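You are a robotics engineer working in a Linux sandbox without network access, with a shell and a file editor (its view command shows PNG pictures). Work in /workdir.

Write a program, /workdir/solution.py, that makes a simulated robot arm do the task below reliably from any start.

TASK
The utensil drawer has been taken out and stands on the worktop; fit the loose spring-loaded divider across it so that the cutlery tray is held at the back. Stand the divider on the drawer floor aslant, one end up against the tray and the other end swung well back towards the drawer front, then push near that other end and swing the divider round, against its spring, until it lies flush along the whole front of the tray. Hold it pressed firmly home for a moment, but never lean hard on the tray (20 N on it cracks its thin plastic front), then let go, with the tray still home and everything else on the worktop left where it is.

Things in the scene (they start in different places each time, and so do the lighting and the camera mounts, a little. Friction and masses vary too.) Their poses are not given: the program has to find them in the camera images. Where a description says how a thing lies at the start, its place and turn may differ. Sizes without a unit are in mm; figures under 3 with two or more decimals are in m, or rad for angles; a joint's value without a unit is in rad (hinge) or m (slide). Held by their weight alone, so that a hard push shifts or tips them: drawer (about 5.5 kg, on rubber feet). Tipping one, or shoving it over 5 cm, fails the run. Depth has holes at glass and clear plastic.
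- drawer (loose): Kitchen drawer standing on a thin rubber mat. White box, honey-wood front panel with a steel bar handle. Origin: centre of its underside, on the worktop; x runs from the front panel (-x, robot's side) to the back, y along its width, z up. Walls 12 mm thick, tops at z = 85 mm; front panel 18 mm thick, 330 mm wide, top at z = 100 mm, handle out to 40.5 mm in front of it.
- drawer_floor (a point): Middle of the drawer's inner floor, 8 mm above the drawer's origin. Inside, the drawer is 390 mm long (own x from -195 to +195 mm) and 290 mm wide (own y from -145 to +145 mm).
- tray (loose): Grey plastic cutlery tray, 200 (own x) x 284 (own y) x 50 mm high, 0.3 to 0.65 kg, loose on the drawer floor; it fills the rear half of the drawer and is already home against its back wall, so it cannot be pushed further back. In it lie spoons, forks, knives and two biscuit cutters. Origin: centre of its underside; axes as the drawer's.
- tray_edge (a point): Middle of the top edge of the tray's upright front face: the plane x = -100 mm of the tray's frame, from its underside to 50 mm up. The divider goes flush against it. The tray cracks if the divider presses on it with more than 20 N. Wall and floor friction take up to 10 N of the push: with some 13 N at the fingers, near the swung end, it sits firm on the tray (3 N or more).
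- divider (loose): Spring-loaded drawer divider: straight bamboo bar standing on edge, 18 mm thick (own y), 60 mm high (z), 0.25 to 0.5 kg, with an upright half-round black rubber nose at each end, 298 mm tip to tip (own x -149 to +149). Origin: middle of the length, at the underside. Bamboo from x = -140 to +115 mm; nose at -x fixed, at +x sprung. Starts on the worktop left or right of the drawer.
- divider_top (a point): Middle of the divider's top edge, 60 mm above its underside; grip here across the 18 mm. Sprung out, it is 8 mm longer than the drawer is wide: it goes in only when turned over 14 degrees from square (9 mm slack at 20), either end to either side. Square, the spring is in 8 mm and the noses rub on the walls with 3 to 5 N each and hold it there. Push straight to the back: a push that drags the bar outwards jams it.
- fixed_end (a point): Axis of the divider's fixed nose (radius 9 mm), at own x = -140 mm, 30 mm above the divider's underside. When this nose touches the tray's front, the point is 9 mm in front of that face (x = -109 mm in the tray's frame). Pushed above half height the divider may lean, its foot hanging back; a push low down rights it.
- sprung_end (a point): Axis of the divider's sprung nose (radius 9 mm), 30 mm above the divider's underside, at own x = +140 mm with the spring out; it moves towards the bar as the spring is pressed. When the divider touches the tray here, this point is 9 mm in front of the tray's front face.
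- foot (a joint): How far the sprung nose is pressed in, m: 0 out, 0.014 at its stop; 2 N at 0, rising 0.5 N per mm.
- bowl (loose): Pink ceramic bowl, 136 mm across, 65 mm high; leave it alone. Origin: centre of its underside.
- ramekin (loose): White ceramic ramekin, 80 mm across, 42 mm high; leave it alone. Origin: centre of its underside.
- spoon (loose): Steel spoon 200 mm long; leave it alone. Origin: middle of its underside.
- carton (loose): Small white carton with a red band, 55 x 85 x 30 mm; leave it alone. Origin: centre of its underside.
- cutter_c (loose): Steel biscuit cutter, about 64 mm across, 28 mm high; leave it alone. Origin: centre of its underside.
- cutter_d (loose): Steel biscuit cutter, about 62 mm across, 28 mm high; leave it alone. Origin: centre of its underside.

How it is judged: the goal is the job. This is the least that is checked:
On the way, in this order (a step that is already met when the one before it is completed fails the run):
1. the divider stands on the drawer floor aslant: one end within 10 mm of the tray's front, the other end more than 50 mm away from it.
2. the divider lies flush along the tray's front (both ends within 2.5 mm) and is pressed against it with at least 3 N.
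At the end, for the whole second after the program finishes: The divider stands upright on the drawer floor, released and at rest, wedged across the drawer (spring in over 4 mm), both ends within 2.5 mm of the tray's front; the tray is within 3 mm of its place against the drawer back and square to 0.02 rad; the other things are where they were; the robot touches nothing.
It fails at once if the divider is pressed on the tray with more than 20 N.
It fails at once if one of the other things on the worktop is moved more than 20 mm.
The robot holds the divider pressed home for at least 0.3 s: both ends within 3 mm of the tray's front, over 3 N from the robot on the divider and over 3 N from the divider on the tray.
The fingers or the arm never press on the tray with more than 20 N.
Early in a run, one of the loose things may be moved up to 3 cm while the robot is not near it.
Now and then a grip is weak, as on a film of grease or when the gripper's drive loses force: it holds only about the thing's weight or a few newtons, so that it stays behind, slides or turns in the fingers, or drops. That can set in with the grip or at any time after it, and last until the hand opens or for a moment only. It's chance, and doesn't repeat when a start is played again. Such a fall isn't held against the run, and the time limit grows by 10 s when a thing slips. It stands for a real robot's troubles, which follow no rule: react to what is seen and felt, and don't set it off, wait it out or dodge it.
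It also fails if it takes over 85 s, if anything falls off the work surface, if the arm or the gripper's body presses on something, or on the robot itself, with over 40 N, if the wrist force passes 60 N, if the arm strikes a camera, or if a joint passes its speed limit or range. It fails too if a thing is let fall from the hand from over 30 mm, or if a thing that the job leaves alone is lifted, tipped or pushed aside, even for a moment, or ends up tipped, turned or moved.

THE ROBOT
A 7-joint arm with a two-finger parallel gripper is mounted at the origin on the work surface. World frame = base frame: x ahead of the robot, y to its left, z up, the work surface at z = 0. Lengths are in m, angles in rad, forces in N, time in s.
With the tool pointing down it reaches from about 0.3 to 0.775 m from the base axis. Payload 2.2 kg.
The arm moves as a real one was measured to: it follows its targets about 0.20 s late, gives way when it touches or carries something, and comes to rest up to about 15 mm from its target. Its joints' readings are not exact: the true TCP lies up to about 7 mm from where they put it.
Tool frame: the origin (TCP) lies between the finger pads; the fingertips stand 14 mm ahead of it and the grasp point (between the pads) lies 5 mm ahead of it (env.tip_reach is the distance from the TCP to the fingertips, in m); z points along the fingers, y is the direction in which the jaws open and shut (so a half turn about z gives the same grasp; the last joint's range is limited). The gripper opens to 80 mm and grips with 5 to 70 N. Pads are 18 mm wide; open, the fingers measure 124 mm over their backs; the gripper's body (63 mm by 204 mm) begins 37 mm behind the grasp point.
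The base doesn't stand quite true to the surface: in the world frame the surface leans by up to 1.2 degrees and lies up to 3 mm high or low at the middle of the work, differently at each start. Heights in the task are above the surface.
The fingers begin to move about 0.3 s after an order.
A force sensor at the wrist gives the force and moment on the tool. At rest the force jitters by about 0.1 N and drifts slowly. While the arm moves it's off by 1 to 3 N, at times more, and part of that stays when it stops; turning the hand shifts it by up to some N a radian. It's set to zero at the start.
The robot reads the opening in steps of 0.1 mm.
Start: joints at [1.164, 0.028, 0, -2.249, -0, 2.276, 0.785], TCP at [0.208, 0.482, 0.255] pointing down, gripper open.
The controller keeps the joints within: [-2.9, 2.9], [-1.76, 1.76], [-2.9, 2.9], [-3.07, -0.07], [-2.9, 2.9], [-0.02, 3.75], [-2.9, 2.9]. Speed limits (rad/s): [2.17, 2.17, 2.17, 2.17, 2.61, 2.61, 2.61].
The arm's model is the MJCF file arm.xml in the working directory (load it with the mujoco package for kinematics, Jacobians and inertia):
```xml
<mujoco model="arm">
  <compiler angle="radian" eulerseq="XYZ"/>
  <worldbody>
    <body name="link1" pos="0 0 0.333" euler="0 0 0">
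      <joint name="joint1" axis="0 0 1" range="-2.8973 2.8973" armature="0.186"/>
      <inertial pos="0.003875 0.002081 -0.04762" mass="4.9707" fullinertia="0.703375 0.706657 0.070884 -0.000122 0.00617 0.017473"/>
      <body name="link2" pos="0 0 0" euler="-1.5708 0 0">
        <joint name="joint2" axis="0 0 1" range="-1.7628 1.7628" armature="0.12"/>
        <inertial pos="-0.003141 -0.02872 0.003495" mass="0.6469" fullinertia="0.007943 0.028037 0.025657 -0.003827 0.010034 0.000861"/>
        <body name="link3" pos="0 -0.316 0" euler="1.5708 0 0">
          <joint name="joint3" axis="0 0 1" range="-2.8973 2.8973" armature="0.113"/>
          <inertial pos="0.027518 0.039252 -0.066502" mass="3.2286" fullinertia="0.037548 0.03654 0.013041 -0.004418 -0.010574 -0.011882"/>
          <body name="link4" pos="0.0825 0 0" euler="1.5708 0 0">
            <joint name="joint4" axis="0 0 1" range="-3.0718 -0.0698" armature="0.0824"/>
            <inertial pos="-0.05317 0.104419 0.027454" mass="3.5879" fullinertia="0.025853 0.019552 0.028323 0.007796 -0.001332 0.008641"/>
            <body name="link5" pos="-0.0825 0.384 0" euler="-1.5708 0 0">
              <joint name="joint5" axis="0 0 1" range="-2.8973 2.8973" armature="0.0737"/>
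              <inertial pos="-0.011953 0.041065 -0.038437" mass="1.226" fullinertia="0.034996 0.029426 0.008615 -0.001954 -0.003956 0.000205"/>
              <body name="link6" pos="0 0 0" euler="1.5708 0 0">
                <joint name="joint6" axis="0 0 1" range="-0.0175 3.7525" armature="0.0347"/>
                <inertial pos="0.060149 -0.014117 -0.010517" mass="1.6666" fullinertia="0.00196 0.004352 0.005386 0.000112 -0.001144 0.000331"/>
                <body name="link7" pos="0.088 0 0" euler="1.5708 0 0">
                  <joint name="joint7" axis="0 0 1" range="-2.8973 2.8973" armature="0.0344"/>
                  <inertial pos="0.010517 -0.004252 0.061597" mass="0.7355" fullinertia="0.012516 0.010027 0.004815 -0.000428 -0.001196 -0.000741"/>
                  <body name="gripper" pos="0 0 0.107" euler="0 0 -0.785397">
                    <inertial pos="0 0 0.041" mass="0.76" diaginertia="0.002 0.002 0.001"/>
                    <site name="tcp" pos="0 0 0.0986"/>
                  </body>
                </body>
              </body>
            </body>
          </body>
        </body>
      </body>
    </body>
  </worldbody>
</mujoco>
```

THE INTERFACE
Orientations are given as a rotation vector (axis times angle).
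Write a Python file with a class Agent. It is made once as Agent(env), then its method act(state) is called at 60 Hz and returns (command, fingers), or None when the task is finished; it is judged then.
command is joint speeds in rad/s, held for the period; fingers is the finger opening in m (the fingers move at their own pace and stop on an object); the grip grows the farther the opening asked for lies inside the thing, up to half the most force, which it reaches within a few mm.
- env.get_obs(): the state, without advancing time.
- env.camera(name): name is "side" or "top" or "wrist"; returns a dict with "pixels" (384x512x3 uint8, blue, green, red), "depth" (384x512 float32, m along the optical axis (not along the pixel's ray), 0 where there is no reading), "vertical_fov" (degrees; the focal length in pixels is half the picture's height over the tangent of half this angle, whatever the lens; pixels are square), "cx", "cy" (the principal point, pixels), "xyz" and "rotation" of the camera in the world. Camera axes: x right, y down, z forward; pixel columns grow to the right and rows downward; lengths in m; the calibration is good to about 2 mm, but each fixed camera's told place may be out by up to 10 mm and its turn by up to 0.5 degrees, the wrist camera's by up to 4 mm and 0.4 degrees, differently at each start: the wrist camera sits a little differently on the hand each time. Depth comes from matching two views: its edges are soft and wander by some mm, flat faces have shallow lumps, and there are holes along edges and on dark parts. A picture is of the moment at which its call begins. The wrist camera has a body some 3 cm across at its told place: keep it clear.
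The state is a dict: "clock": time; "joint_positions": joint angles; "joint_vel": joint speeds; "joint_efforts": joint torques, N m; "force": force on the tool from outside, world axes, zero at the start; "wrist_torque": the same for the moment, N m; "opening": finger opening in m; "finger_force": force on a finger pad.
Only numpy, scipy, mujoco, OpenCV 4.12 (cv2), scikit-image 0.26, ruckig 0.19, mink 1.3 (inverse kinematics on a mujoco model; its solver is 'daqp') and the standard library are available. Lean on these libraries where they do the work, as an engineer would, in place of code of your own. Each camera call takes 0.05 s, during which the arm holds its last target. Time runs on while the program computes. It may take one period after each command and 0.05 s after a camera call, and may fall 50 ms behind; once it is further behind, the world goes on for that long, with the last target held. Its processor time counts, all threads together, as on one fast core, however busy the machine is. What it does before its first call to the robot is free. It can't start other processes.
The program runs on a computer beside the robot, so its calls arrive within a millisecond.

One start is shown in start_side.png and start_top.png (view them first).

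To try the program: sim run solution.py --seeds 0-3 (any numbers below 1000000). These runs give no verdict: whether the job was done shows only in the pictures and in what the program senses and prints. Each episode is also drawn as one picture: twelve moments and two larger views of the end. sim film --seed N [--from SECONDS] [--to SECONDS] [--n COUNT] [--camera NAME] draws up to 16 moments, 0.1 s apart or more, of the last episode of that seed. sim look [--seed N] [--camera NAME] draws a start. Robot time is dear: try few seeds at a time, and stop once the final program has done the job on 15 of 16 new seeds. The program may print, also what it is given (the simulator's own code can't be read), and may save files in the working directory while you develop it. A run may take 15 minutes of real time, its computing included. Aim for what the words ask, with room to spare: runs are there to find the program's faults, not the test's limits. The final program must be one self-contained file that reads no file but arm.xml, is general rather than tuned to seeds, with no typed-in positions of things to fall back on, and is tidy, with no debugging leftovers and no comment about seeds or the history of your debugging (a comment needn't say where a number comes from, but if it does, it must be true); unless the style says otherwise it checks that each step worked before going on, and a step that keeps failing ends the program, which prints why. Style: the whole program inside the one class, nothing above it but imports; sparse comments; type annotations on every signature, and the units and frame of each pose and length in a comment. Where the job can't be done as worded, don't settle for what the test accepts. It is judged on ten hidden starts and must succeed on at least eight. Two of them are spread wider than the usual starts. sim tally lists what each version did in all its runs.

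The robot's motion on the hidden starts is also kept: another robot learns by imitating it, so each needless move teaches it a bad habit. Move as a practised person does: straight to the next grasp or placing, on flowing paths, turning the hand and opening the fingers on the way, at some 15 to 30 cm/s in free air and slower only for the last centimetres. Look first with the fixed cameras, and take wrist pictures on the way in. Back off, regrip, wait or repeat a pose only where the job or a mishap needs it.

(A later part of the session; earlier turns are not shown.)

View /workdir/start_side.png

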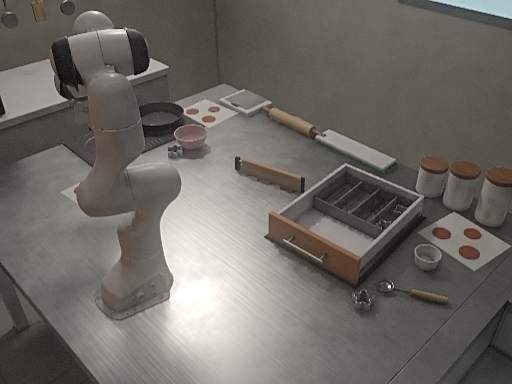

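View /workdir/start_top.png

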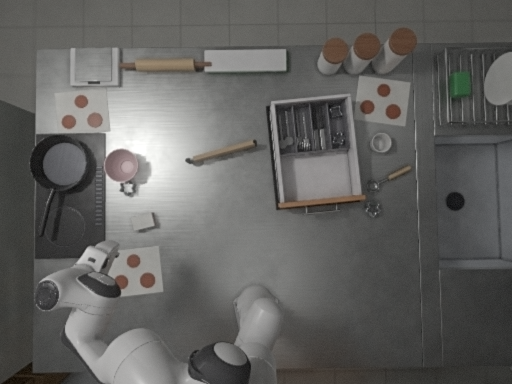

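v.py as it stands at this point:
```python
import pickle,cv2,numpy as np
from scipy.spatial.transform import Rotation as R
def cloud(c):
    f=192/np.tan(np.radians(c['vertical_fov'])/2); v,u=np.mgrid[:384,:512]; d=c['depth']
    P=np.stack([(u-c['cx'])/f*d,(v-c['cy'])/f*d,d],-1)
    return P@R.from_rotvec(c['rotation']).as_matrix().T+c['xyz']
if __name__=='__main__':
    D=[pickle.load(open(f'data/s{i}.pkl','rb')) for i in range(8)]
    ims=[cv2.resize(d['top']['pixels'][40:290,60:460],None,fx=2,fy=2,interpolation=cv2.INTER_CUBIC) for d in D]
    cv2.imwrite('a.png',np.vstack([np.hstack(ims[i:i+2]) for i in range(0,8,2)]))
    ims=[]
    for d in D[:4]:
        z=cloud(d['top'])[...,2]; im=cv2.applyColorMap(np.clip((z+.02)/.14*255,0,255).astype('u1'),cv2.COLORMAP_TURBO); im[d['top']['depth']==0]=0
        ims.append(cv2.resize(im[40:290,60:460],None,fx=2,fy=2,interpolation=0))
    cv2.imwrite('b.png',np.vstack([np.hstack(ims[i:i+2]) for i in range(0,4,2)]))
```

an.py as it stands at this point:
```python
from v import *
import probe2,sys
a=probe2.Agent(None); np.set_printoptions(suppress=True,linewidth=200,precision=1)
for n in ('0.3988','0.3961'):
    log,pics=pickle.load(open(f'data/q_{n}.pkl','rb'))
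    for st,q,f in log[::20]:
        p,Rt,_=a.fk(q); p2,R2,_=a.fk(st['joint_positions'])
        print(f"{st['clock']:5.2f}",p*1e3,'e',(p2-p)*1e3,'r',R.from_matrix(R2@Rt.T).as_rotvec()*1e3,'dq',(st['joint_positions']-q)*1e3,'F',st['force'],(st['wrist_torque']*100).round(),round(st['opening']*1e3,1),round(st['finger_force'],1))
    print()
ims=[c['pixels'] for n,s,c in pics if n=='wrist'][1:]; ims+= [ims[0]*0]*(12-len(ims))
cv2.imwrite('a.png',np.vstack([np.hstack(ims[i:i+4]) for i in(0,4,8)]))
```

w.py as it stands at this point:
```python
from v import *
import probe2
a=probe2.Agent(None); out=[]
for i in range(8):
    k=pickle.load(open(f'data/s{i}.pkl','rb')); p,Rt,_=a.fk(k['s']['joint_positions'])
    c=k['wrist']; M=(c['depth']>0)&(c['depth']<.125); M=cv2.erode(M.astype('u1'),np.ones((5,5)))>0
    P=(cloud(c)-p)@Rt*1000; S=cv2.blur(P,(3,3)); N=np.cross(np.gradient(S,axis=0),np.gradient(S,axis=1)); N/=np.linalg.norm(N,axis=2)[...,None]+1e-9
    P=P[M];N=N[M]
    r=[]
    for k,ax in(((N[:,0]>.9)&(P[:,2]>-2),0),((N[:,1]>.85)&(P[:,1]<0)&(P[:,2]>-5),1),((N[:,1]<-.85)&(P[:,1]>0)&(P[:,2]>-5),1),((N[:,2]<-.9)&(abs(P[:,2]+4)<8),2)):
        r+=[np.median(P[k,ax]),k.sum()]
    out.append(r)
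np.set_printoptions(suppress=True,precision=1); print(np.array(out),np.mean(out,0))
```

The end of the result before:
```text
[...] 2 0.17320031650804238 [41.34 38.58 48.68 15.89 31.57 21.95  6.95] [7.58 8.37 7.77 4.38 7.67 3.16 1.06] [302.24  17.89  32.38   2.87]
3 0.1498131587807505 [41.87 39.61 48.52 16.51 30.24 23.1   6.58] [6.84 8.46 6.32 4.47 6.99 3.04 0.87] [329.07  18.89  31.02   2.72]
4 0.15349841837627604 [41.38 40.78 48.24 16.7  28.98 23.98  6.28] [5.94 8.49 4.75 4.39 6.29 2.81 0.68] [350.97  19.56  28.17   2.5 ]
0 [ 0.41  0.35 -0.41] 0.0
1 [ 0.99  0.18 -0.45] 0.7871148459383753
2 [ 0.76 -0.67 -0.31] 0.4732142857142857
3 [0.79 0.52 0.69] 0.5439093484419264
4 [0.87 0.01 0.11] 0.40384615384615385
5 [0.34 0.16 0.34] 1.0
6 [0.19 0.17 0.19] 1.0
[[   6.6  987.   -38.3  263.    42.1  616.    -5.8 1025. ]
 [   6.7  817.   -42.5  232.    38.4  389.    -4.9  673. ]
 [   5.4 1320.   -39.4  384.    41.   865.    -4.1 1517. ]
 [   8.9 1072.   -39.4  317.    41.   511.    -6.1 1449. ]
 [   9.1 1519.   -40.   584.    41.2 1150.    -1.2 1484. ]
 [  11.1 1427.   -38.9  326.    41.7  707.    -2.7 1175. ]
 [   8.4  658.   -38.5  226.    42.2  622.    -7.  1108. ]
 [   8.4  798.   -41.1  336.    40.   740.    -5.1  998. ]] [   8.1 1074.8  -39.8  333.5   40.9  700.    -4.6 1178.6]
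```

```bash
cd /workdir; cat > armsim.py <<'E'
import mujoco,numpy as np,pickle
class Arm:
    def __init__(s,x,q0):
        s.m=m=mujoco.MjModel.from_xml_path('arm.xml'); m.opt.gravity[:]=0; m.opt.timestep=1/480; s.d=mujoco.MjData(m); s.x=x; m.dof_frictionloss[:]=x[18:25]; m.dof_solimp[:,:2]=.999; m.dof_solref[:,0]=.005
        s.d.qpos[:]=q0; s.h=[np.array(q0)]*20; s.f=np.array(q0); s.J=np.zeros((6,7)); s.F=np.zeros(3); mujoco.mj_forward(m,s.d)
    def tick(s,qt):
        x,d,m,J=s.x,s.d,s.m,s.J
        for _ in range(8):
            s.h=s.h[1:]+[qt.copy()]; s.f+=(s.h[0]-s.f)/480/x[25]; mujoco.mj_jacSite(m,d,J[:3],J[3:],0); e=s.f-d.qpos
            d.qfrc_applied[:]=x[:7]*e-x[7:14]*d.qvel+J.T@(np.repeat(x[14:16],3)*(J@e)-np.repeat(x[16:18],3)*(J@d.qvel))+J[:3].T@s.F; mujoco.mj_step(m,d)
if __name__=='__main__':
    from scipy.optimize import least_squares
    L=[pickle.load(open(f'data/q_{n}.pkl','rb'))[0] for n in('0.3988','0.3961')]
    x0=np.array([40,30,50,25,35,25,10,4,6,5,5,3,2,1,400,15,37,2,.6,1,.75,.8,.85,.5,.3,.04])
    def res(u):
        r=[]
        for log in L:
            a=Arm(x0*np.exp(u),log[0][1])
            for l0,l1 in zip(log,log[1:]):
                if l1[0]['clock']>14.3: break
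                a.F[2]=-3.7*np.clip((l1[0]['clock']-8.05)/.15,0,1)
                for _ in range(round((l1[0]['clock']-l0[0]['clock'])*60)-1): a.tick(l0[1])
                a.tick(l1[1]); r.append(a.d.qpos-l1[0]['joint_positions'])
        return np.r_[np.ravel(r),u*.02]
    print(res(0*x0).std()); o=least_squares(res,0*x0+.01,diff_step=None,jac=lambda u:(lambda r0:np.array([(res(u+.02*e)-r0)/.02 for e in np.eye(26)]).T)(res(u)),max_nfev=8,method='lm'); x=x0*np.exp(o.x); np.set_printoptions(suppress=True,precision=3); print(o.fun.std(),x); np.save('data/arm.npy',x)
E
time python armsim.py
```

```text
0.004468659022311083
0.0017862485335689612 [ 28.985  30.03   58.55   16.207  23.987  37.985   8.035   4.941   7.883
   7.495   3.141   2.699   4.595   1.116 288.212  13.596  24.693   1.805
   0.477   0.617   0.699   0.774   0.787   0.78    0.333   0.032]

real	0m55.217s
user	0m56.005s
sys	0m0.183s
```

```bash
cd /workdir; cat > an2.py <<'E'
from v import *
log,pics=pickle.load(open('data/q_0.3988.pkl','rb')); W=[c for n,s,c in pics if n=='wrist']
log,pics=pickle.load(open('data/q_0.3961.pkl','rb')); W2=[c for n,s,c in pics if n=='wrist']
def hm(c):
    z=cloud(c)[...,2]; im=cv2.applyColorMap(np.clip((z+.02)/.14*255,0,255).astype('u1'),cv2.COLORMAP_TURBO); im[c['depth']==0]=0; return np.vstack([c['pixels'],im])
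cv2.imwrite('a.png',np.hstack([hm(c) for c in(W[1],W[3],W2[3],W[9])]))
E
python an2.py
```

View /workdir/a.png

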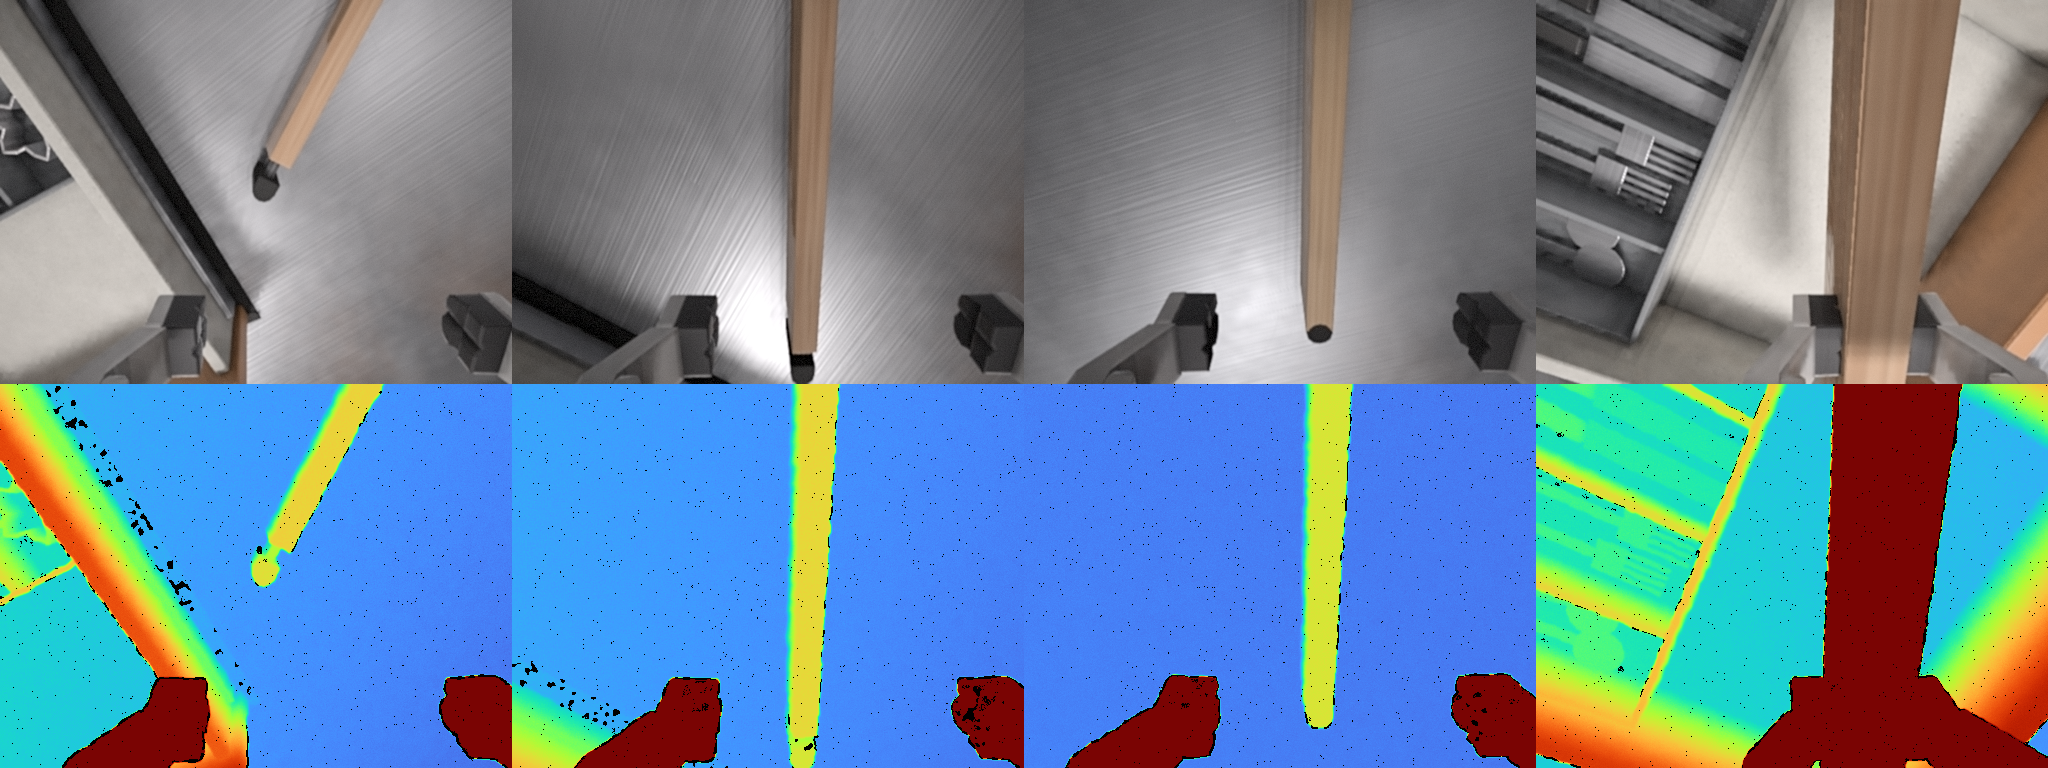

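```bash
cd /workdir; cat > solution.py <<'E'
from collections import deque
from collections.abc import Generator
from types import SimpleNamespace
from typing import Any

import cv2
import mujoco
import numpy as np
from scipy.optimize import least_squares
from scipy.spatial.transform import Rotation


class Agent:
    """Stands the sprung divider aslant in the drawer and swings it home against the tray.

    Units throughout: m, rad, N, s. A frame is a 4x4 transform into the world (robot base).
    A pose is [x, y, z, yaw, tilt about x, tilt about y] of the fingertips, in the world.
    The hand frame has the tool's axes and its origin at the fingertips.
    The bar frame is the divider's, with x towards the end on the wrist camera's side.
    """

    # Drawer frame, m.
    FLOOR, RIM, PANEL_TOP = 0.008, 0.085, 0.100
    HALF_LENGTH, HALF_WIDTH, TRAY_FRONT = 0.195, 0.145, -0.005
    PUSH_Y, PUSH_Z = 0.088, 0.029
    # Flat faces in the drawer frame, m: normal's axis, its sign, low corner, high corner.
    FACES = (
        (2, 1, (-0.185, -0.135, 0.008), (-0.015, 0.135, 0.008)),
        (1, -1, (-0.185, 0.145, 0.018), (-0.015, 0.145, 0.075)),
        (1, 1, (-0.185, -0.145, 0.018), (-0.015, -0.145, 0.075)),
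        (1, 1, (-0.185, 0.157, 0.018), (0.195, 0.157, 0.075)),
        (1, -1, (-0.185, -0.157, 0.018), (0.195, -0.157, 0.075)),
        (0, -1, (-0.005, -0.135, 0.018), (-0.005, 0.135, 0.048)),
        (0, 1, (-0.195, -0.135, 0.018), (-0.195, 0.135, 0.090)),
    )
    # Bar frame, m: height, nose axis from the middle, nose radius, fingertips' height in the grip.
    BAR_HEIGHT, NOSE, RADIUS, GRIP_Z = 0.060, 0.140, 0.009, 0.028
    # The bar's angle from square in the drawer, rad: going in, meeting the tray, set down.
    SLANT_IN, SLANT_LOW, SLANT_SET = np.radians([25.0, 18.5, 15.0])
    JAWS_OPEN = 0.044  # m
    SPEED, TURN_SPEED, RAMP = 0.28, 1.2, 0.6  # m/s, rad/s, s
    DT = 1 / 60
    # Rough joint friction (N m) and stiffness (N m/rad, N/m) of the arm.
    FRICTION = np.array([0.5, 0.7, 0.7, 0.75, 0.75, 0.6, 0.3])
    JOINT_STIFFNESS = np.diag([35.0, 30, 55, 20, 28, 30, 9])
    HAND_STIFFNESS = np.diag([330.0, 330, 330, 15, 15, 15])

    class Failure(Exception):
        """The job cannot go on."""

    class Mishap(Exception):
        """A step went wrong and may be tried again."""

    def __init__(self, env: Any) -> None:
        cv2.setNumThreads(1)
        self.model = mujoco.MjModel.from_xml_path("arm.xml")
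        self.data = mujoco.MjData(self.model)
        self.env = env
        self.tip_reach = env.tip_reach
        self.state = env.get_obs()
        self.q_ref = np.array(self.state["joint_positions"])
        self.q_sent, self.q_lagged = self.q_ref.copy(), self.q_ref.copy()
        self.q_history = deque([self.q_ref.copy()] * 4, maxlen=4)
        self.hand, _ = self.kinematics(self.q_ref)
        self.goal = np.r_[self.hand[:3, 3], self.heading(self.hand), 0, 0]
        self.pose = self.goal.copy()
        self.strokes: list[tuple[float, float, np.ndarray]] = []
        self.time = 0.0
        self.trim = np.zeros(6)
        self.servoed = np.ones(6)  # world axes on which the tracking error is corrected
        self.wrenches = deque([np.zeros(6)], maxlen=30)
        self.fingers = 0.08
        self.holding = False
        self.mount_error = np.zeros(3)  # of the wrist camera: hand frame, m
        self.worktop, self.drawer, self.grip = np.eye(4), np.eye(4), np.eye(4)
        self.white = np.ones(3, np.float32)
        self.side = 1.0  # sign of the swung end's y in the drawer frame
        self.script = self.job()

    def act(self, state: dict) -> tuple[np.ndarray, float] | None:
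        elapsed = max(state["clock"] - self.state["clock"], self.DT)
        self.state = state
        self.hand, _ = self.kinematics(state["joint_positions"])
        self.wrenches.append(np.r_[state["force"], state["wrist_torque"]])
        try:
            next(self.script)
        except StopIteration:
            return None
        except self.Failure as failure:
            print(f"Stopped: {failure}.")
            return None
        return self.track(elapsed), self.fingers

    # ---- The job ----

    def job(self) -> Generator:
        top = self.look("top")
        self.calibrate_mount(self.look("wrist"))
        for attempt in range(4):
            try:
                bar = self.survey(self.look("top") if attempt else top)
                yield from self.pick(bar)
                yield from self.carry()
                yield from self.seat()
                break
            except self.Mishap as mishap:
                print(f"Mishap: {mishap}.")
                yield from self.stand_clear()
        else:
            raise self.Failure("the divider could not be stood in the drawer")

        end, gap = self.side, 2 * self.NOSE * np.sin(self.SLANT_SET)
        gaps = {end: gap, -end: 0.0}
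        for _ in range(4):
            pressed = yield from self.push(end, gaps)
            gaps = yield from self.inspect(end)
            end = max(gaps, key=gaps.get)
            if pressed and gaps[end] < 0.002:
                print("The divider is home.")
                return
            print(f"Not home yet: one end is {gaps[end] * 1000:.1f} mm from the tray.")
        raise self.Failure("the divider does not go flush against the tray")

    def pick(self, bar: np.ndarray) -> Generator:
        """Grip the middle of the bar, whose frame is roughly known."""
        bar = min((bar, bar @ self.planar(0, 0, 0, np.pi)), key=self.turning_cost)
        self.fingers = self.JAWS_OPEN
        self.move(self.pose_in(bar, 0, 0, 0.19, 0))
        yield from self.until(0.7)
        seen = self.measure_bar(self.look("wrist"), bar)
        if seen is not None:
            bar = seen
            self.move(self.pose_in(bar, 0, 0, 0.19, 0), 0.7)
        yield from self.until(0.4)
        self.move(self.pose_in(bar, 0, 0, self.GRIP_Z, 0), 1.4)
        yield from self.until(0.95)
        closer = self.measure_bar(self.look("wrist"), bar)
        if closer is None and seen is None:
            raise self.Mishap("the wrist camera does not find the divider")
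        bar = bar if closer is None else closer
        self.move(self.pose_in(bar, 0, 0, self.GRIP_Z, 0), 0.6)
        yield from self.until(0.1, limit=12)
        self.fingers = 0.0
        yield from self.pause(0.2)
        self.drawer = self.find_drawer(self.look("top"), self.drawer)
        for _ in range(60):
            if self.state["finger_force"] > 20 or self.state["opening"] < 0.012:
                break
            yield
        if not 0.014 < self.state["opening"] < 0.023:
            raise self.Mishap("the fingers missed the divider")
        self.grip = np.linalg.inv(self.hand) @ bar
        self.holding = True

    def carry(self) -> Generator:
        """Lift the bar over the walls and lower it aslant to just above the drawer floor."""
        clear = self.PANEL_TOP + 0.022 - self.FLOOR  # underside above the floor, m
        self.side = 1.0 if self.goal[3] < self.heading(self.drawer) else -1.0
        lifted = self.goal.copy()
        lifted[2] = max(self.goal[2] + clear + self.FLOOR, self.slanted(self.SLANT_IN, 0.01, clear)[2])
        self.move(lifted, 0.95)
        yield from self.until(0.35)
        self.move(self.slanted(self.SLANT_IN, 0.01, clear))
        yield from self.pause(0.2)
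        self.check_grip(self.look("wrist"))
        found = False
        for lead in (0.65, 0.25):
            yield from self.until(lead)
            view = self.look("wrist")
            self.check_grip(view)
            found |= self.refine_drawer(view)
            self.move(self.slanted(self.SLANT_IN, 0.01, clear), max(lead, 0.4))
        if not found:
            yield from self.pause(0.6)
            if not self.refine_drawer(self.look("wrist")):
                raise self.Mishap("the wrist camera does not find the drawer")
            self.move(self.slanted(self.SLANT_IN, 0.01, clear), 0.5)
            yield from self.until(0.2)
        self.move(self.slanted(self.SLANT_IN, 0.01, 0.003), 1.5)
        yield from self.until(1.0)
        view = self.look("wrist")
        self.check_grip(view)
        self.refine_drawer(view)
        self.move(self.slanted(self.SLANT_IN, 0.01, 0.003), 0.3)
        yield from self.until(0.75, limit=8)
        self.move(self.slanted(self.SLANT_LOW, 0.004, 0.003), 0.75)
        yield from self.until(0, limit=8)

    def seat(self) -> Generator:
        """Feel for the tray with the pivot end, stand the bar on the floor and let go."""
        view = self.look("wrist")
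        self.check_grip(view)
        self.refine_drawer(view)
        free = self.wrench(12)
        self.move(self.slanted(self.SLANT_SET, -0.001, 0.002), 0.6)
        yield from self.until(0.05)
        self.move(self.slanted(self.SLANT_SET, -0.001, -0.010), 0.9)
        for _ in range(90):
            if self.wrench()[2] - free[2] > 3:
                break
            yield
        self.halt()
        self.holding = False
        self.servoed[:] = 0
        self.fingers = self.JAWS_OPEN
        for _ in range(60):
            if self.state["opening"] > 0.021:
                break
            yield
        self.servoed[:] = 1

    def push(self, end: float, gaps: dict[float, float]) -> Generator[None, None, bool]:
        """Push near one end until the bar sits firm; gaps are the noses' distances from the tray, m."""
        share = 0.5 + (self.PUSH_Y + 0.01) / (2 * (self.HALF_WIDTH - self.RADIUS))
        home = self.TRAY_FRONT - 2 * self.RADIUS - 0.012  # fingertips' x in the drawer frame, m
        start = home - share * gaps[end] - (1 - share) * gaps[-end] - 0.008
        above = self.pushing_pose(end, start, 0.085)
        if self.goal[2] < above[2] - 0.02:
            self.move(np.r_[self.goal[:2], above[2], self.goal[3:]], 0.65)
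            yield from self.until(0.2)
        self.fingers = 0.0
        self.move(above)
        yield from self.until(0.25)
        self.move(self.pushing_pose(end, start, self.PUSH_Z), 0.8)
        yield from self.until(0)
        yield from self.pause(0.1)

        axes, free = self.drawer[:3, :3], self.wrench(8)[:3]
        self.servoed[:2] = 0
        sliding, held, speed, drift = 0.0, 0.0, 0.0, 0.0
        for _ in range(600):
            force = (free - self.wrench()[:3]) @ axes
            left = home - self.local(self.drawer, self.hand[:3, 3])[0]
            if left > 0.008:
                sliding += 0.08 * (force[0] - sliding)
            wanted = np.clip(sliding + 7.5, 13.5, 17)
            pending = 500 * (self.pose[:3] - self.kinematics(self.q_lagged)[0][:3, 3]) @ axes[:, 0]
            speed = np.clip(0.009 * (wanted - force[0] - pending), -0.03, min(0.04, speed + 0.002))
            sideways = np.clip(0.002 * (-end - force[1]), -0.008, 0.008) * (force[0] > 2)
            sideways *= abs(drift + sideways * self.DT) < 0.012
            drift += sideways * self.DT
            self.goal[:3] += axes @ [speed, sideways, 0] * self.DT
            held = held + self.DT if force[0] > wanted - 1.5 else 0.0
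            if held > 0.8 or left < -0.012:
                break
            yield
        pressed = held > 0.8 and abs(left) < 0.008
        self.move(np.r_[self.hand[:3, 3] - 0.006 * axes[:, 0], self.goal[3:]], 0.5)
        yield from self.until(0.1)
        return pressed

    def inspect(self, end: float) -> Generator[None, None, dict[float, float]]:
        """Draw the hand back and up, and measure each nose's distance from the tray, m."""
        away = self.pose_in(self.drawer, -0.11, 0.04 * end, 0.22, 0, (0, -0.2))
        self.move(np.r_[self.goal[:2], away[2], self.goal[3:]], 1.3)
        yield from self.until(0.95)
        self.servoed[:] = 1
        self.move(away, 0.95)
        yield from self.until(0)
        yield from self.pause(0.2)
        for _ in range(3):
            view = self.look("wrist")
            self.refine_drawer(view, tray_visible=False)
            gaps = self.measure_gaps(view)
            if gaps is not None:
                return gaps
        raise self.Failure("the divider is not standing in the drawer after the push")

    def stand_clear(self) -> Generator:
        self.halt()
        yield from self.pause(1)
        raise self.Failure("no recovery")

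    # ---- Poses ----

    def slanted(self, slant: float, gap: float, height: float) -> np.ndarray:
        """Pose holding the bar at slant (rad), gap (m) from the tray, height (m) above the floor."""
        x = self.TRAY_FRONT - self.RADIUS - gap - self.NOSE * np.sin(slant)
        bar = self.drawer @ self.planar(x, 0, self.FLOOR + height, self.side * (slant - np.pi / 2))
        along, _, up = np.linalg.inv(self.grip)[:3, 3]
        return self.pose_in(bar, along, 0, up, 0)

    def pushing_pose(self, end: float, x: float, z: float) -> np.ndarray:
        """Fingertips at x, z (drawer frame, m); the hand is turned and leant to clear wall and panel."""
        return self.pose_in(self.drawer, x, end * self.PUSH_Y, z, -0.38 * end, (0.30 * end, -0.19))

    def pose_in(self, frame: np.ndarray, x: float, y: float, z: float, yaw: float,
                tilt: tuple[float, float] = (0, 0)) -> np.ndarray:
        """World pose for fingertips at x, y, z (m) with yaw and tilt (rad) given in frame."""
        hand = frame @ self.frame_of(np.r_[x, y, z, yaw, tilt])
        lean = self.lean_to(-hand[:3, 2])
        yaw = self.heading(lean.as_matrix().T @ hand[:3, :3])
        middle = np.arctan2(hand[1, 3], hand[0, 3]) + np.pi / 4  # centres the last joint
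        yaw = middle + (yaw - middle + np.pi) % (2 * np.pi) - np.pi
        return np.r_[hand[:3, 3], yaw, lean.as_rotvec()[:2]]

    def turning_cost(self, bar: np.ndarray) -> float:
        """How far the hand turns (rad) to grip the bar this way round and put it in."""
        yaw = self.pose_in(bar, 0, 0, 0, 0)[3]
        last_joint = np.arctan2(bar[1, 3], bar[0, 3]) + np.pi / 4 - yaw
        placing = abs(abs(yaw - self.heading(self.drawer)) - np.pi / 2 + self.SLANT_IN)
        return abs(yaw - self.goal[3]) + 1.5 * placing + 10 * (abs(last_joint) > 2.6)

    def frame_of(self, pose: np.ndarray) -> np.ndarray:
        frame = self.planar(*pose[:4])
        frame[:3, :3] = Rotation.from_rotvec([*pose[4:], 0]).as_matrix() @ frame[:3, :3] * [1, -1, -1]
        return frame

    @staticmethod
    def planar(x: float, y: float, z: float, yaw: float) -> np.ndarray:
        c, s = np.cos(yaw), np.sin(yaw)
        return np.array([[c, -s, 0, x], [s, c, 0, y], [0, 0, 1, z], [0, 0, 0, 1]])

    @staticmethod
    def lean_to(up: np.ndarray) -> Rotation:
        return Rotation.align_vectors([up], [[0, 0, 1]])[0]

    @staticmethod
    def heading(frame: np.ndarray) -> float:
        return np.arctan2(frame[1, 0], frame[0, 0])

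    @staticmethod
    def local(frame: np.ndarray, points: np.ndarray) -> np.ndarray:
        frame = frame.astype(points.dtype)
        return (points - frame[:3, 3]) @ frame[:3, :3]

    # ---- Motion ----

    def move(self, pose: np.ndarray, duration: float | None = None) -> None:
        """Start a stroke to pose; it adds to those under way, so that corners are rounded."""
        change = pose - self.goal
        if duration is None:
            duration = self.RAMP + max(np.linalg.norm(change[:3]) / self.SPEED,
                                       np.linalg.norm(change[3:]) / self.TURN_SPEED)
        self.strokes.append((self.time + duration, duration, change))
        self.goal = pose.copy()

    def halt(self) -> None:
        self.goal, self.strokes = self.pose.copy(), []

    def until(self, lead: float, limit: float = 25) -> Generator:
        """Run until the strokes have lead (s) left, watching the grip and the force (limit, N)."""
        before = self.wrench(10)[:3]
        while any(finish - self.time > lead for finish, _, _ in self.strokes):
            if self.holding and self.state["opening"] < 0.012:
                raise self.Mishap("the divider slipped out of the fingers")
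            if np.linalg.norm(self.wrench()[:3] - before) > limit:
                raise self.Mishap("the hand met something on its way")
            yield

    def pause(self, duration: float) -> Generator:
        for _ in range(round(duration / self.DT)):
            yield

    def wrench(self, samples: int = 3) -> np.ndarray:
        return np.mean(list(self.wrenches)[-samples:], axis=0)

    def progress(self, time: float, duration: float) -> float:
        """Share of a stroke covered after time, with cosine ramps in speed."""
        if time > duration / 2:
            return 1 - self.progress(duration - time, duration)
        ramp = min(self.RAMP, duration / 2)
        rising = min(time, ramp)
        covered = time - rising / 2 - ramp / (2 * np.pi) * np.sin(np.pi * rising / ramp)
        return covered / (duration - ramp)

    def kinematics(self, q: np.ndarray) -> tuple[np.ndarray, np.ndarray]:
        """The hand frame and its Jacobian in world axes."""
        self.data.qpos[:] = q
        mujoco.mj_kinematics(self.model, self.data)
        mujoco.mj_comPos(self.model, self.data)
        frame, jacobian = np.eye(4), np.zeros((6, 7))
        frame[:3, :3] = self.data.site("tcp").xmat.reshape(3, 3)
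        frame[:3, 3] = tip = self.data.site("tcp").xpos + self.tip_reach * frame[:3, 2]
        mujoco.mj_jac(self.model, self.data, jacobian[:3], jacobian[3:], tip, self.model.body("gripper").id)
        return frame, jacobian

    def track(self, elapsed: float) -> np.ndarray:
        """Joint speeds that follow the strokes and make up for the arm's friction and sag."""
        self.time += self.DT
        self.strokes = [stroke for stroke in self.strokes if stroke[0] > self.time]
        self.pose = self.goal - sum(change * self.progress(finish - self.time, duration)
                                    for finish, duration, change in self.strokes)
        for _ in range(round(elapsed / self.DT)):
            self.q_history.append(self.q_ref)
            self.q_lagged += 0.11 * (self.q_history[0] - self.q_lagged)

        wanted = self.frame_of(self.pose)
        frame, jacobian = self.kinematics(self.q_ref)
        inverse = jacobian.T @ np.linalg.inv(jacobian @ jacobian.T + 1e-4 * np.eye(6))
        twist = np.r_[wanted[:3, 3] - frame[:3, 3],
                      Rotation.from_matrix(wanted[:3, :3] @ frame[:3, :3].T).as_rotvec()]
        step = inverse @ twist
        elbow_up = -self.q_ref * [0, 0, 1, 0, 0, 0, 0] * min(0.2, 20 * np.linalg.norm(step))
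        step += elbow_up - inverse @ jacobian @ elbow_up
        low, high = self.model.jnt_range.T
        self.q_ref = np.clip(self.q_ref + step / max(1, abs(step).max() / (1.8 * self.DT)), low + 0.06, high - 0.06)

        error = self.kinematics(self.q_lagged)[1] @ (self.q_lagged - self.state["joint_positions"])
        error *= self.servoed
        bound = np.repeat([0.025, 0.15], 3)
        self.trim = np.clip(self.trim + 5 * self.DT * error, -bound, bound)
        stiffness = self.JOINT_STIFFNESS + jacobian.T @ self.HAND_STIFFNESS @ jacobian
        friction = np.linalg.solve(stiffness, self.FRICTION * np.tanh((self.q_ref - self.q_lagged) / 0.004))
        target = np.clip(self.q_ref + friction + inverse @ (self.trim + error), low + 0.03, high - 0.03)
        speeds = np.clip((target - self.q_sent) / self.DT, -2, 2)
        self.q_sent += speeds * self.DT
        return speeds

    # ---- Vision ----

    def look(self, camera: str) -> SimpleNamespace:
        """A picture with a world point (m) for each pixel; holes get the camera's own place."""
        shot = self.env.camera(camera)
        frame = np.eye(4)
        frame[:3, :3] = Rotation.from_rotvec(shot["rotation"]).as_matrix()
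        frame[:3, 3] = shot["xyz"] - (self.hand[:3, :3] @ self.mount_error if camera == "wrist" else 0)
        depth = shot["depth"]
        focal = float(len(depth) / 2 / np.tan(np.radians(shot["vertical_fov"]) / 2))
        centre = float(shot["cx"]), float(shot["cy"])
        rows, columns = np.indices(depth.shape, np.float32, sparse=True)
        rays = cv2.merge([(columns - centre[0]) / focal * depth, (rows - centre[1]) / focal * depth, depth])
        return SimpleNamespace(points=cv2.transform(rays, frame[:3]), depth=depth, pixels=shot["pixels"],
                               frame=frame, focal=focal, centre=centre, hand=self.hand)

    def woodiness(self, pixels: np.ndarray) -> np.ndarray:
        """How much warmer than the worktop each colour is; zero for pink and red."""
        blue, green, red = np.moveaxis(pixels / self.white, -1, 0)
        return (red - blue) / (red + 10) * (green - blue > 0.25 * (red - blue))

    @staticmethod
    def surface(view: SimpleNamespace, stride: int) -> tuple[np.ndarray, np.ndarray]:
        """Thinned world points (m) and their normals."""
        sound = cv2.erode((view.depth > 0).astype(np.uint8), np.ones((2 * stride + 1,) * 2))[::stride, ::stride] > 0
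        points = cv2.blur(view.points, (3, 3))[::stride, ::stride]
        normals = np.cross(np.gradient(points, axis=0)[sound], np.gradient(points, axis=1)[sound])
        return points[sound], normals / (np.linalg.norm(normals, axis=1, keepdims=True) + 1e-12)

    def calibrate_mount(self, view: SimpleNamespace) -> None:
        """Find the wrist camera's offset from the flat faces of the open fingertips."""
        points, normals = self.surface(view, 2)
        points, normals = self.local(view.hand, points), normals @ view.hand[:3, :3]
        jaw = np.sign(points[:, 1])
        # The fingertip's upper inner corner on the camera's side: hand frame, m.
        offsets = points - [0.0086, 0, -0.018]
        offsets[:, 1] -= jaw * self.state["opening"] / 2
        near = np.all(abs(offsets - [-0.006, 0, 0.007]) < 0.015, axis=1)
        for axis, outward in enumerate((1, -jaw, -1)):
            face = near & (normals[:, axis] * outward > 0.88)
            if face.sum() > 15:
                self.mount_error[axis] = np.clip(np.median(offsets[face, axis]), -0.005, 0.005)

    def fit_ground(self, view: SimpleNamespace, guess: np.ndarray, reach: float) -> np.ndarray:
        """The guess, settled onto the flat surface seen within reach (m) of its origin."""
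        points = self.local(guess, view.points[::5, ::5].reshape(-1, 3))
        points = points[(abs(points[:, 2]) < 0.035) & (np.hypot(points[:, 0], points[:, 1]) < reach)]
        if len(points) < 100:
            return guess
        terms = np.c_[points[:, :2], np.ones(len(points))]
        plane = np.array([0, 0, np.median(points[:, 2])])
        for band in (0.015, 0.008, 0.004, 0.003):
            inside = abs(terms @ plane - points[:, 2]) < band
            plane = np.linalg.lstsq(terms[inside], points[inside, 2])[0]
        change = self.planar(0, 0, plane[2], 0)
        change[:3, :3] = self.lean_to(np.r_[-plane[:2], 1]).as_matrix()
        return guess @ change

    def survey(self, view: SimpleNamespace) -> np.ndarray:
        """Find the worktop and the drawer from above, and return the bar's rough frame."""
        self.worktop = self.fit_ground(view, np.eye(4), 0.85)
        points = self.local(self.worktop, view.points)
        reachable = (np.hypot(points[..., 0], points[..., 1]) < 0.95) & (view.depth > 0)
        grey = np.median(view.pixels[reachable & (abs(points[..., 2]) < 0.004)][::7], axis=0)
        self.white = (grey / grey.mean()).astype(np.float32)
        self.drawer = self.find_drawer(view, None)

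        x, y, _ = np.moveaxis(self.local(self.drawer, view.points), -1, 0)
        panel = (abs(x + 0.204) < 0.02) & (abs(y) < 0.175)
        wood = (self.woodiness(view.pixels) > 0.12) & reachable & ~panel & (abs(points[..., 2] - 0.09) < 0.08)
        count, labels = cv2.connectedComponents(cv2.dilate(wood.astype(np.uint8), np.ones((2, 2))))
        points, labels = points[wood], labels[wood]
        candidates = []
        for blob in (points[labels == label] for label in range(1, count)):
            if len(blob) < 80:
                continue
            height = np.percentile(blob[:, 2], 85)
            crest = blob[blob[:, 2] > height - 0.015]
            frame = self.fit_line(crest)
            low, high = np.percentile(self.local(frame, crest), [0.5, 99.5], axis=0)
            misfit = abs(high[0] - low[0] - 0.246) + 2 * abs(high[1] - low[1] - 0.018) + abs(height - self.BAR_HEIGHT)
            candidates.append((misfit, self.worktop @ frame @ self.planar((low[0] + high[0]) / 2, 0, 0, 0)))
        misfit, bar = min(candidates, key=lambda candidate: candidate[0], default=(1, None))
        if misfit > 0.05:
            raise self.Mishap("the divider is not to be seen")
        return bar

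    def fit_line(self, points: np.ndarray) -> np.ndarray:
        """Frame at zero height under the points' middle, x along their longest spread."""
        along = np.linalg.eigh(np.cov(points[:, :2].T))[1][:, 1]
        along *= 1 if along[0] >= 0 else -1
        return self.planar(*points[:, :2].mean(axis=0), 0, np.arctan2(along[1], along[0]))

    def find_drawer(self, view: SimpleNamespace, guess: np.ndarray | None) -> np.ndarray:
        """The drawer frame, from its rim as seen from above."""
        points = self.local(self.worktop, view.points.reshape(-1, 3))
        rim = points[(abs(points[:, 2] - 0.09) < 0.018) & (np.hypot(points[:, 0], points[:, 1]) < 1.1), :2]
        # Centre lines of the walls' tops: drawer frame, m.
        outline = np.array([[-0.204, -0.151], [0.201, -0.151], [0.201, 0.151], [-0.204, 0.151]])
        cell = 0.01
        grid = np.zeros((221, 221), np.float32)
        grid[tuple(np.rint(rim.T / cell).astype(int) + 110)] = 1
        grid = cv2.GaussianBlur(grid, (3, 3), 0)
        matches = []
        for yaw in np.arange(-0.9, 0.91, 0.05) if guess is None else [self.heading(guess)]:
            corners = np.rint(outline @ self.planar(0, 0, 0, yaw)[:2, :2].T / cell).astype(np.int32) + 27
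            template = cv2.polylines(np.zeros((55, 55), np.float32), [corners[:, ::-1].copy()], True, 1)
            _, score, _, (column, row) = cv2.minMaxLoc(cv2.filter2D(grid, -1, template / template.sum()))
            matches.append((score, (row - 110) * cell, (column - 110) * cell, yaw))
        score, *place = max(matches)
        if score < 0.35:
            if guess is None:
                raise self.Mishap("the drawer is not to be seen")
            return guess

        def distances(place: np.ndarray) -> np.ndarray:
            inside = (rim - place[:2]) @ self.planar(0, 0, 0, place[2])[:2, :2]
            return np.maximum(outline[0] - inside, inside - outline[2]).max(axis=1)

        rim = rim[abs(distances(np.array(place))) < 0.022]
        x, y, yaw = least_squares(distances, place, loss="soft_l1", f_scale=0.006, max_nfev=10).x
        return self.worktop @ self.planar(x, y, 0, yaw)

    def refine_drawer(self, view: SimpleNamespace, tray_visible: bool = True) -> bool:
        """Fit the drawer's flat faces to a wrist picture; true if they fix it along all its axes."""
        seen, seen_normals = self.surface(view, 4)
        if self.holding:
            beside = abs(self.local(view.hand, seen)[:, 1]) > 0.016
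        else:
            beside = self.local(self.drawer, seen)[:, 0] < -0.035
        seen, seen_normals = seen[beside], seen_normals[beside]
        faces = [face for face in self.FACES if tray_visible or face[:2] != (0, -1)]
        normals = seen_normals @ self.drawer[:3, :3]
        groups = [seen[normals[:, axis] * sign > 0.85] for axis, sign, _, _ in faces]
        groups = [group[::len(group) // 500 + 1].astype(float) for group in groups]
        drawer = self.drawer
        for band in (0.035, 0.015, 0.006, 0.003):
            rows, misses, support = [np.diag([0.1, 0.1, 0.1, 0.05, 0.05, 0.05])], [np.zeros(6)], np.zeros(3)
            for (axis, _, low, high), group in zip(faces, groups):
                points, normal = self.local(drawer, group), np.eye(3)[axis]
                points = points[np.all((points > low - band * normal) & (points < high + band * normal), axis=1)]
                rows.append(np.c_[np.tile(normal, (len(points), 1)), np.cross(points, normal)])
                misses.append(points[:, axis] - low[axis])
                support[axis] += len(points)
            step = np.linalg.lstsq(np.vstack(rows), np.concatenate(misses))[0]
            change = self.planar(*step[:3], 0)
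            change[:3, :3] = Rotation.from_rotvec(step[3:]).as_matrix()
            drawer = drawer @ change
        if support.min() < 30:
            return False
        self.drawer = drawer
        return True

    def sample(self, view: SimpleNamespace, frame: np.ndarray, x: np.ndarray, y: np.ndarray,
               z: float) -> tuple[np.ndarray, np.ndarray, np.ndarray]:
        """Colour, surface height (m) and visibility along the rays through a grid (m) in frame."""
        grid = np.stack(np.broadcast_arrays(x[:, None], y, z), axis=-1)
        rays = self.local(np.linalg.inv(frame) @ view.frame, grid)
        where = (rays[..., :2] / np.maximum(rays[..., 2:], 0.01) * view.focal + view.centre).astype(np.float32)
        heights = self.local(frame, cv2.remap(view.points, where, None, cv2.INTER_NEAREST))[..., 2]
        heights[cv2.remap(view.depth, where, None, cv2.INTER_NEAREST) == 0] = z
        visible = np.all((where > 1) & (where < np.array(view.depth.shape[::-1]) - 2), axis=-1)
        return cv2.remap(view.pixels, where, None, cv2.INTER_LINEAR), heights, visible & (heights < z + 0.05)

    def fit_crest(self, view: SimpleNamespace, ground: np.ndarray, size: tuple[float, float]) -> np.ndarray | None:
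        """Frame under the standing bar's top face, sought within size (m) of the ground frame's origin."""
        points = self.local(ground, view.points[::2, ::2])
        near = np.all(abs(points - [0, 0, self.BAR_HEIGHT]) < [*size, 0.005], axis=-1)
        points = points[near][self.woodiness(view.pixels[::2, ::2][near]) > 0.12]
        for band in (0.03, 0.014, 0.012):
            if len(points) < 150:
                return None
            line = self.fit_line(points)
            points = points[abs(self.local(line, points)[:, 1]) < band]
        if len(points) < 150 or np.ptp(self.local(line, points)[:, 0]) < 0.09:
            return None
        return ground @ line

    def measure_bar(self, view: SimpleNamespace, guess: np.ndarray) -> np.ndarray | None:
        """The standing bar's frame from a wrist picture that shows at least one of its ends."""
        bar = self.fit_crest(view, self.fit_ground(view, guess, 0.25), (0.19, 0.06))
        if bar is None:
            return None
        steps = np.arange(0, 0.3, 0.0005)  # along the bar, m
        middles = []
        for way in (-1, 1):
            colours, heights, visible = self.sample(view, bar, way * steps, np.linspace(-0.002, 0.002, 5),
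                                                    self.BAR_HEIGHT)
            colours = colours.mean(axis=1) / self.white
            warmth = colours[:, 2] - colours[:, 0]
            rough = np.argmax(warmth < 0.35 * np.median(warmth[:40]))
            if rough < 40 or rough > len(steps) - 70 or not visible[:rough + 64].all():
                continue
            end = rough - 12 + np.argmax(warmth[rough - 12:] < 0.5 * np.median(warmth[rough - 30:rough - 10]))
            # Past the bamboo the fixed nose reaches 18 mm, the sprung one 34 mm.
            sprung = np.mean(heights[end + 48:end + 62] > 0.035) > 0.5
            middles.append(way * (steps[end] - (0.115 if sprung else 0.131)))
        if not middles or np.ptp(middles) > 0.006:
            return None
        return bar @ self.planar(np.mean(middles), 0, 0, 0)

    def check_grip(self, view: SimpleNamespace) -> None:
        """Check that the bar's top face still lies in the hand as it was gripped."""
        points = self.local(view.hand, view.points[::4, ::4].reshape(-1, 3))
        top = points[(abs(points[:, 1]) < 0.005) & (abs(points[:, 0] - 0.035) < 0.05) & (points[:, 2] < 0.03)]
        if len(top) < 50:
            raise self.Mishap("the divider is not in the hand")
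        slope, level = np.polyfit(top[:, 0], top[:, 2], 1)
        self.inhand = slope, level
        if abs(slope) > 0.07 or level > -0.02:
            raise self.Mishap("the divider has shifted in the fingers")

    def measure_gaps(self, view: SimpleNamespace) -> dict[float, float] | None:
        """Each nose's distance from the tray (m), keyed by the sign of its y in the drawer frame."""
        bar = self.fit_crest(view, self.drawer @ self.planar(-0.09, 0, self.FLOOR, np.pi / 2), (0.11, 0.095))
        if bar is None:
            return None
        bar = np.linalg.inv(self.drawer) @ bar
        reach = self.HALF_WIDTH - self.RADIUS
        return {end: self.TRAY_FRONT - self.RADIUS - bar[0, 3] - (end * reach - bar[1, 3]) * bar[0, 0] / bar[1, 0]
                for end in (-1.0, 1.0)}
E
cat > off.py <<'E'
import pickle,time,numpy as np
from solution import Agent
from scipy.spatial.transform import Rotation as R
np.set_printoptions(suppress=True,precision=1,linewidth=200)
class Env:
    tip_reach=.0136
    def __init__(s,st): s.st=st
    def get_obs(s): return s.st
    def camera(s,n): return s.c
def look(a,n,st,c):
    a.env.c=c; a.state=st; a.hand=a.kinematics(st['joint_positions'])[0]; return a.look(n)
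def fs(F): return None if F is None else f"{F[:3,3]*1e3} {np.round(R.from_matrix(F[:3,:3]).as_euler('zyx',degrees=True),2).tolist()}"
if __name__=='__main__':
  for i in range(8):
    k=pickle.load(open(f'data/s{i}.pkl','rb')); a=Agent(Env(k['s'])); t=time.process_time(); a.calibrate_mount(look(a,'wrist',k['s'],k['wrist'])); b=a.survey(look(a,'top',k['s'],k['top'])); print(a.mount_error*1e3,fs(a.drawer),fs(b),round(time.process_time()-t,3))
  for n in('0.3988','0.3961'):
    log,pics=pickle.load(open(f'data/q_{n}.pkl','rb')); a=Agent(Env(log[0][0])); b=a.survey(look(a,*pics[0])); a.calibrate_mount(look(a,*pics[1])); d0=a.drawer; print(fs(b),fs(d0))
    for p in pics[2:]:
        t=time.process_time(); v=look(a,*p)
        if p[0]=='top': r='top',fs(a.find_drawer(v,d0))
        elif p[1]['opening']>.05: r='bar',fs(a.measure_bar(v,b))
        else:
            a.holding=True; a.drawer=d0
            try: a.check_grip(v)
            except Exception as e: pass
            r=a.refine_drawer(v),fs(a.drawer),np.array(a.inhand)*1e3
        print(round(p[1]['clock'],2),*r,round(time.process_time()-t,3))
  from armsim import Arm
  for x in(np.load('data/arm.npy'),np.array([40,30,50,25,35,25,10,4,6,5,5,3,2,1,400,15,37,2,.6,1,.75,.8,.85,.5,.3,.04])):
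    a=Agent(Env(log[0][0])); arm=Arm(x,a.q_ref); a.drawer=d0
    def sc():
        for g,T in((a.pose_in(b,0,0,.19,0),None),(a.pose_in(b,0,0,.03,0),1.4),(a.pose_in(d0,-.07,0,.15,1.1),None),(a.pose_in(d0,-.06,0,.04,1.2),1.5),(a.pose_in(d0,-.05,0,.04,1.26),.6),(a.pushing_pose(-1,-.1,.085),None),(a.pushing_pose(-1,-.1,.03),.8)):
            a.move(g,T); yield from a.until(0); o=[]
            for i in range(3):
                F=a.frame_of(g); yield from a.pause(.2); o.append(np.r_[a.hand[:3,3]-g[:3],R.from_matrix(a.hand[:3,:3]@F[:3,:3].T).as_rotvec()]*1e3)
            print(*o)
    a.script=sc(); t=0; q=a.q_ref.copy()
    while (r:=a.act(dict(log[0][0],clock=t,joint_positions=arm.d.qpos.copy()))): q+=r[0]/60; arm.tick(q); t+=1/60
E
OMP_NUM_THREADS=1 OPENBLAS_NUM_THREADS=1 python off.py
```

```text
[-2.   1.6 -1.3] [564.6 261.5   9.5] [-8.59, 0.11, 0.78] [ 522.6 -108.3    4.6] [-62.2, 0.11, 0.78] 0.162
[-1.7 -2.2 -0.4] [ 484.3 -221.4   -5.9] [7.57, 1.09, 0.4] [523.6 222.1  -3.6] [-17.14, 1.09, 0.4] 0.214
[-3.1  0.6  0.3] [529.1 199.3  11.5] [-7.33, -0.41, 0.92] [ 592.3 -249.     4.7] [37.3, -0.41, 0.92] 0.215
[ 0.3  0.6 -1.7] [ 513.5 -200.6    0.5] [1.46, -1.06, 0.02] [572.8 166.1   1.7] [39.15, -1.06, 0.02] 0.207
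[0.5 0.4 3.2] [586.5 263.9  -5.1] [-7.47, 0.85, -0.11] [ 531.9 -229.9   -3.3] [-72.25, 0.85, -0.11] 0.162
[2.6 1.1 1.8] [ 488.3 -237.1  -13.1] [-4.12, 0.06, 1.03] [562.6 266.4  -4.1] [50.72, 0.06, 1.03] 0.198
[-0.1  1.6 -2.6] [511.8 119.1   4.1] [-1.83, 0.74, -0.1] [ 539.4 -271.5    4.4] [-71.43, 0.74, -0.1] 0.196
[-0.2 -0.8 -0.6] [ 536.1 -262.6   -3.4] [-4.64, -0.88, 0.89] [605.1 314.6   6.7] [-30.34, -0.88, 0.89] 0.176
[ 522.6 -108.3    4.6] [-62.2, 0.11, 0.78] [564.6 261.5   9.5] [-8.59, 0.11, 0.78]
2.3 bar [518.7 -96.6   5.8] [-61.81, -1.15, 0.92] 0.012
4.15 bar [ 520.7 -117.6    4.8] [-61.66, -1.21, 0.5] 0.013
4.9 bar None 0.013
7.75 False [564.6 261.5   9.5] [-8.59, 0.11, 0.78] [ -5.  -22.1] 0.011
7.8 top [564.2 261.8   9.5] [-8.6, 0.11, 0.78] 0.018
9.45 False [564.6 261.5   9.5] [-8.59, 0.11, 0.78] [ -3.1 -22. ] 0.011
10.7 False [564.6 261.5   9.5] [-8.59, 0.11, 0.78] [ -1.9 -22.1] 0.01
11.15 True [563.1 262.1  11.1] [-7.75, -1.31, 0.93] [ -4.3 -22. ] 0.011
11.6 True [564.3 263.8  11.1] [-7.8, -1.28, 1.12] [ -3.2 -22.1] 0.012
12.85 True [564.8 264.2  10.8] [-7.93, -1.28, 1.19] [ -2.4 -22. ] 0.011
12.9 top [563.4 261.3   9.5] [-8.5, 0.11, 0.78] 0.016
14.45 True [564.2 264.1  10.7] [-7.87, -1.32, 1.18] [ -4. -22.] 0.011
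15.17 False [564.6 261.5   9.5] [-8.59, 0.11, 0.78] [-148.4  -22.2] 0.012
16.32 False [564.6 261.5   9.5] [-8.59, 0.11, 0.78] [-198.2  -24.6] 0.011
16.37 False [564.6 261.5   9.5] [-8.59, 0.11, 0.78] [-198.2  -24.6] 0.009
[523.6 222.1  -3.6] [-17.14, 1.09, 0.4] [ 484.3 -221.4   -5.9] [7.57, 1.09, 0.4]
2.3 bar [549.2 209.4   1.7] [-16.35, 0.07, 0.39] 0.012
4.15 bar [572.1 197.2   1.2] [-16.01, -0.02, 0.26] 0.012
4.9 bar [571.2 197.2   1.1] [-16.02, -0.02, 0.26] 0.011
7.75 False [ 484.3 -221.4   -5.9] [7.57, 1.09, 0.4] [ -5.8 -28.1] 0.007
7.8 top [ 484.6 -221.5   -5.9] [7.81, 1.09, 0.4] 0.013
9.45 False [ 484.3 -221.4   -5.9] [7.57, 1.09, 0.4] [ -0.  -28.2] 0.007
10.7 False [ 484.3 -221.4   -5.9] [7.57, 1.09, 0.4] [ -0.4 -28.1] 0.008
11.15 False [ 484.3 -221.4   -5.9] [7.57, 1.09, 0.4] [  0.1 -28.2] 0.008
11.6 True [ 496.1 -241.4    3.9] [8.09, 0.03, -0.47] [ -0.  -28.1] 0.01
12.85 True [ 495.2 -241.9    3.8] [8.09, 0.1, -0.59] [ -1.6 -28.1] 0.009
12.9 top [ 483.8 -221.8   -5.9] [7.72, 1.09, 0.4] 0.013
14.45 True [ 495.  -241.8    3.9] [8.08, 0.01, -0.61] [ -6.8 -28.1] 0.009
15.17 True [ 494.4 -241.4    3.7] [8.13, 0.09, -0.57] [-114.4  -29.8] 0.01
16.45 False [ 484.3 -221.4   -5.9] [7.57, 1.09, 0.4] [-90.9 -34.7] 0.01
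16.5 False [ 484.3 -221.4   -5.9] [7.57, 1.09, 0.4] [-90.9 -34.7] 0.011
[-2.8  6.7 -2.7 -0.1  3.7 10.1] [-1.8  5.8 -0.3  1.7 -0.   5.6] [ 0.8  0.9  1.4  2.  -3.  -3.8]
[ 2.1  0.4  0.3  0.3 -0.8  0. ] [ 3.1  1.5  2.9  2.  -4.9  1. ] [ 1.2  0.7  1.5  0.5 -1.2  1. ]
[ 3.3 10.5 -1.3  1.3 -1.1 -1.4] [ 0.3  3.  -0.6 -0.  -2.5 -1.5] [-1.7 -0.7 -0.6 -0.3 -2.5 -4.7]
[ 1.4 -1.1 -0.  -0.4  1.2 -2.8] [ 1.6 -0.7 -0.  -0.1  1.1 -2.1] [ 1.7 -0.7  0.1 -0.2  0.8 -2. ]
[-0.8  0.2  2.3 -3.3 -6.4 -2.7] [-2.1  0.5 -0.1 -1.1 -2.2 -3.3] [-1.4  0.2  0.3 -1.4 -2.8 -3.3]
[ 1.1  4.3 -0.5  3.4  4.4  9.8] [-0.5  2.3 -0.8  2.4  4.4  4.1] [ 0.1  1.2 -0.   1.   2.6  3.1]
[ 2.7 -2.8 -3.8 -2.4  2.2 -0.7] [ 4.  -3.4  0.6 -5.  -4.8 -1.4] [-1.   0.3  0.   0.9  0.8 -3.1]
[-2.7  7.3 -1.4 -1.4  1.  11.8] [-0.5  2.8 -1.1 -1.1  0.4  2.9] [ 0.7  0.6  0.2 -0.3 -1.6 -1.5]
[ 2.4  0.4  1.   0.8 -0.6  0.1] [ 2.5  1.   1.8  1.3 -1.8  1.1] [ 0.6  0.3  0.5 -0.2  1.7  1.3]
[ 2.3  6.1 -1.6  1.3 -1.4 -7. ] [ 0.5  2.8 -1.6  1.3 -1.4 -3.4] [ 0.5  2.2 -1.3 -0.3 -1.3 -1.6]
[ 1.5 -1.2 -0.3  0.6  2.9 -3.3] [ 1.8 -0.8 -0.3  0.8  2.7 -2.5] [ 0.9 -0.2  0.2  1.1  3.1 -2.3]
[-1.3  0.4  0.6 -1.6 -3.1 -2.5] [-1.6  0.3 -0.4 -0.8 -1.7 -2.9] [-0.5 -0.3  0.2 -1.8 -3.7 -2.9]
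[ 1.2  1.5 -0.3  3.   6.8 10. ] [0.8 0.5 0.  2.3 4.6 4.7] [0.7 0.2 0.1 2.  4.4 4.3]
[ 2.5 -2.  -2.2 -2.2  1.7 -0.1] [ 2.3 -1.5 -0.3 -2.4 -0.6 -0.4] [-0.4  0.6  0.4  0.5  1.  -1.5]
```

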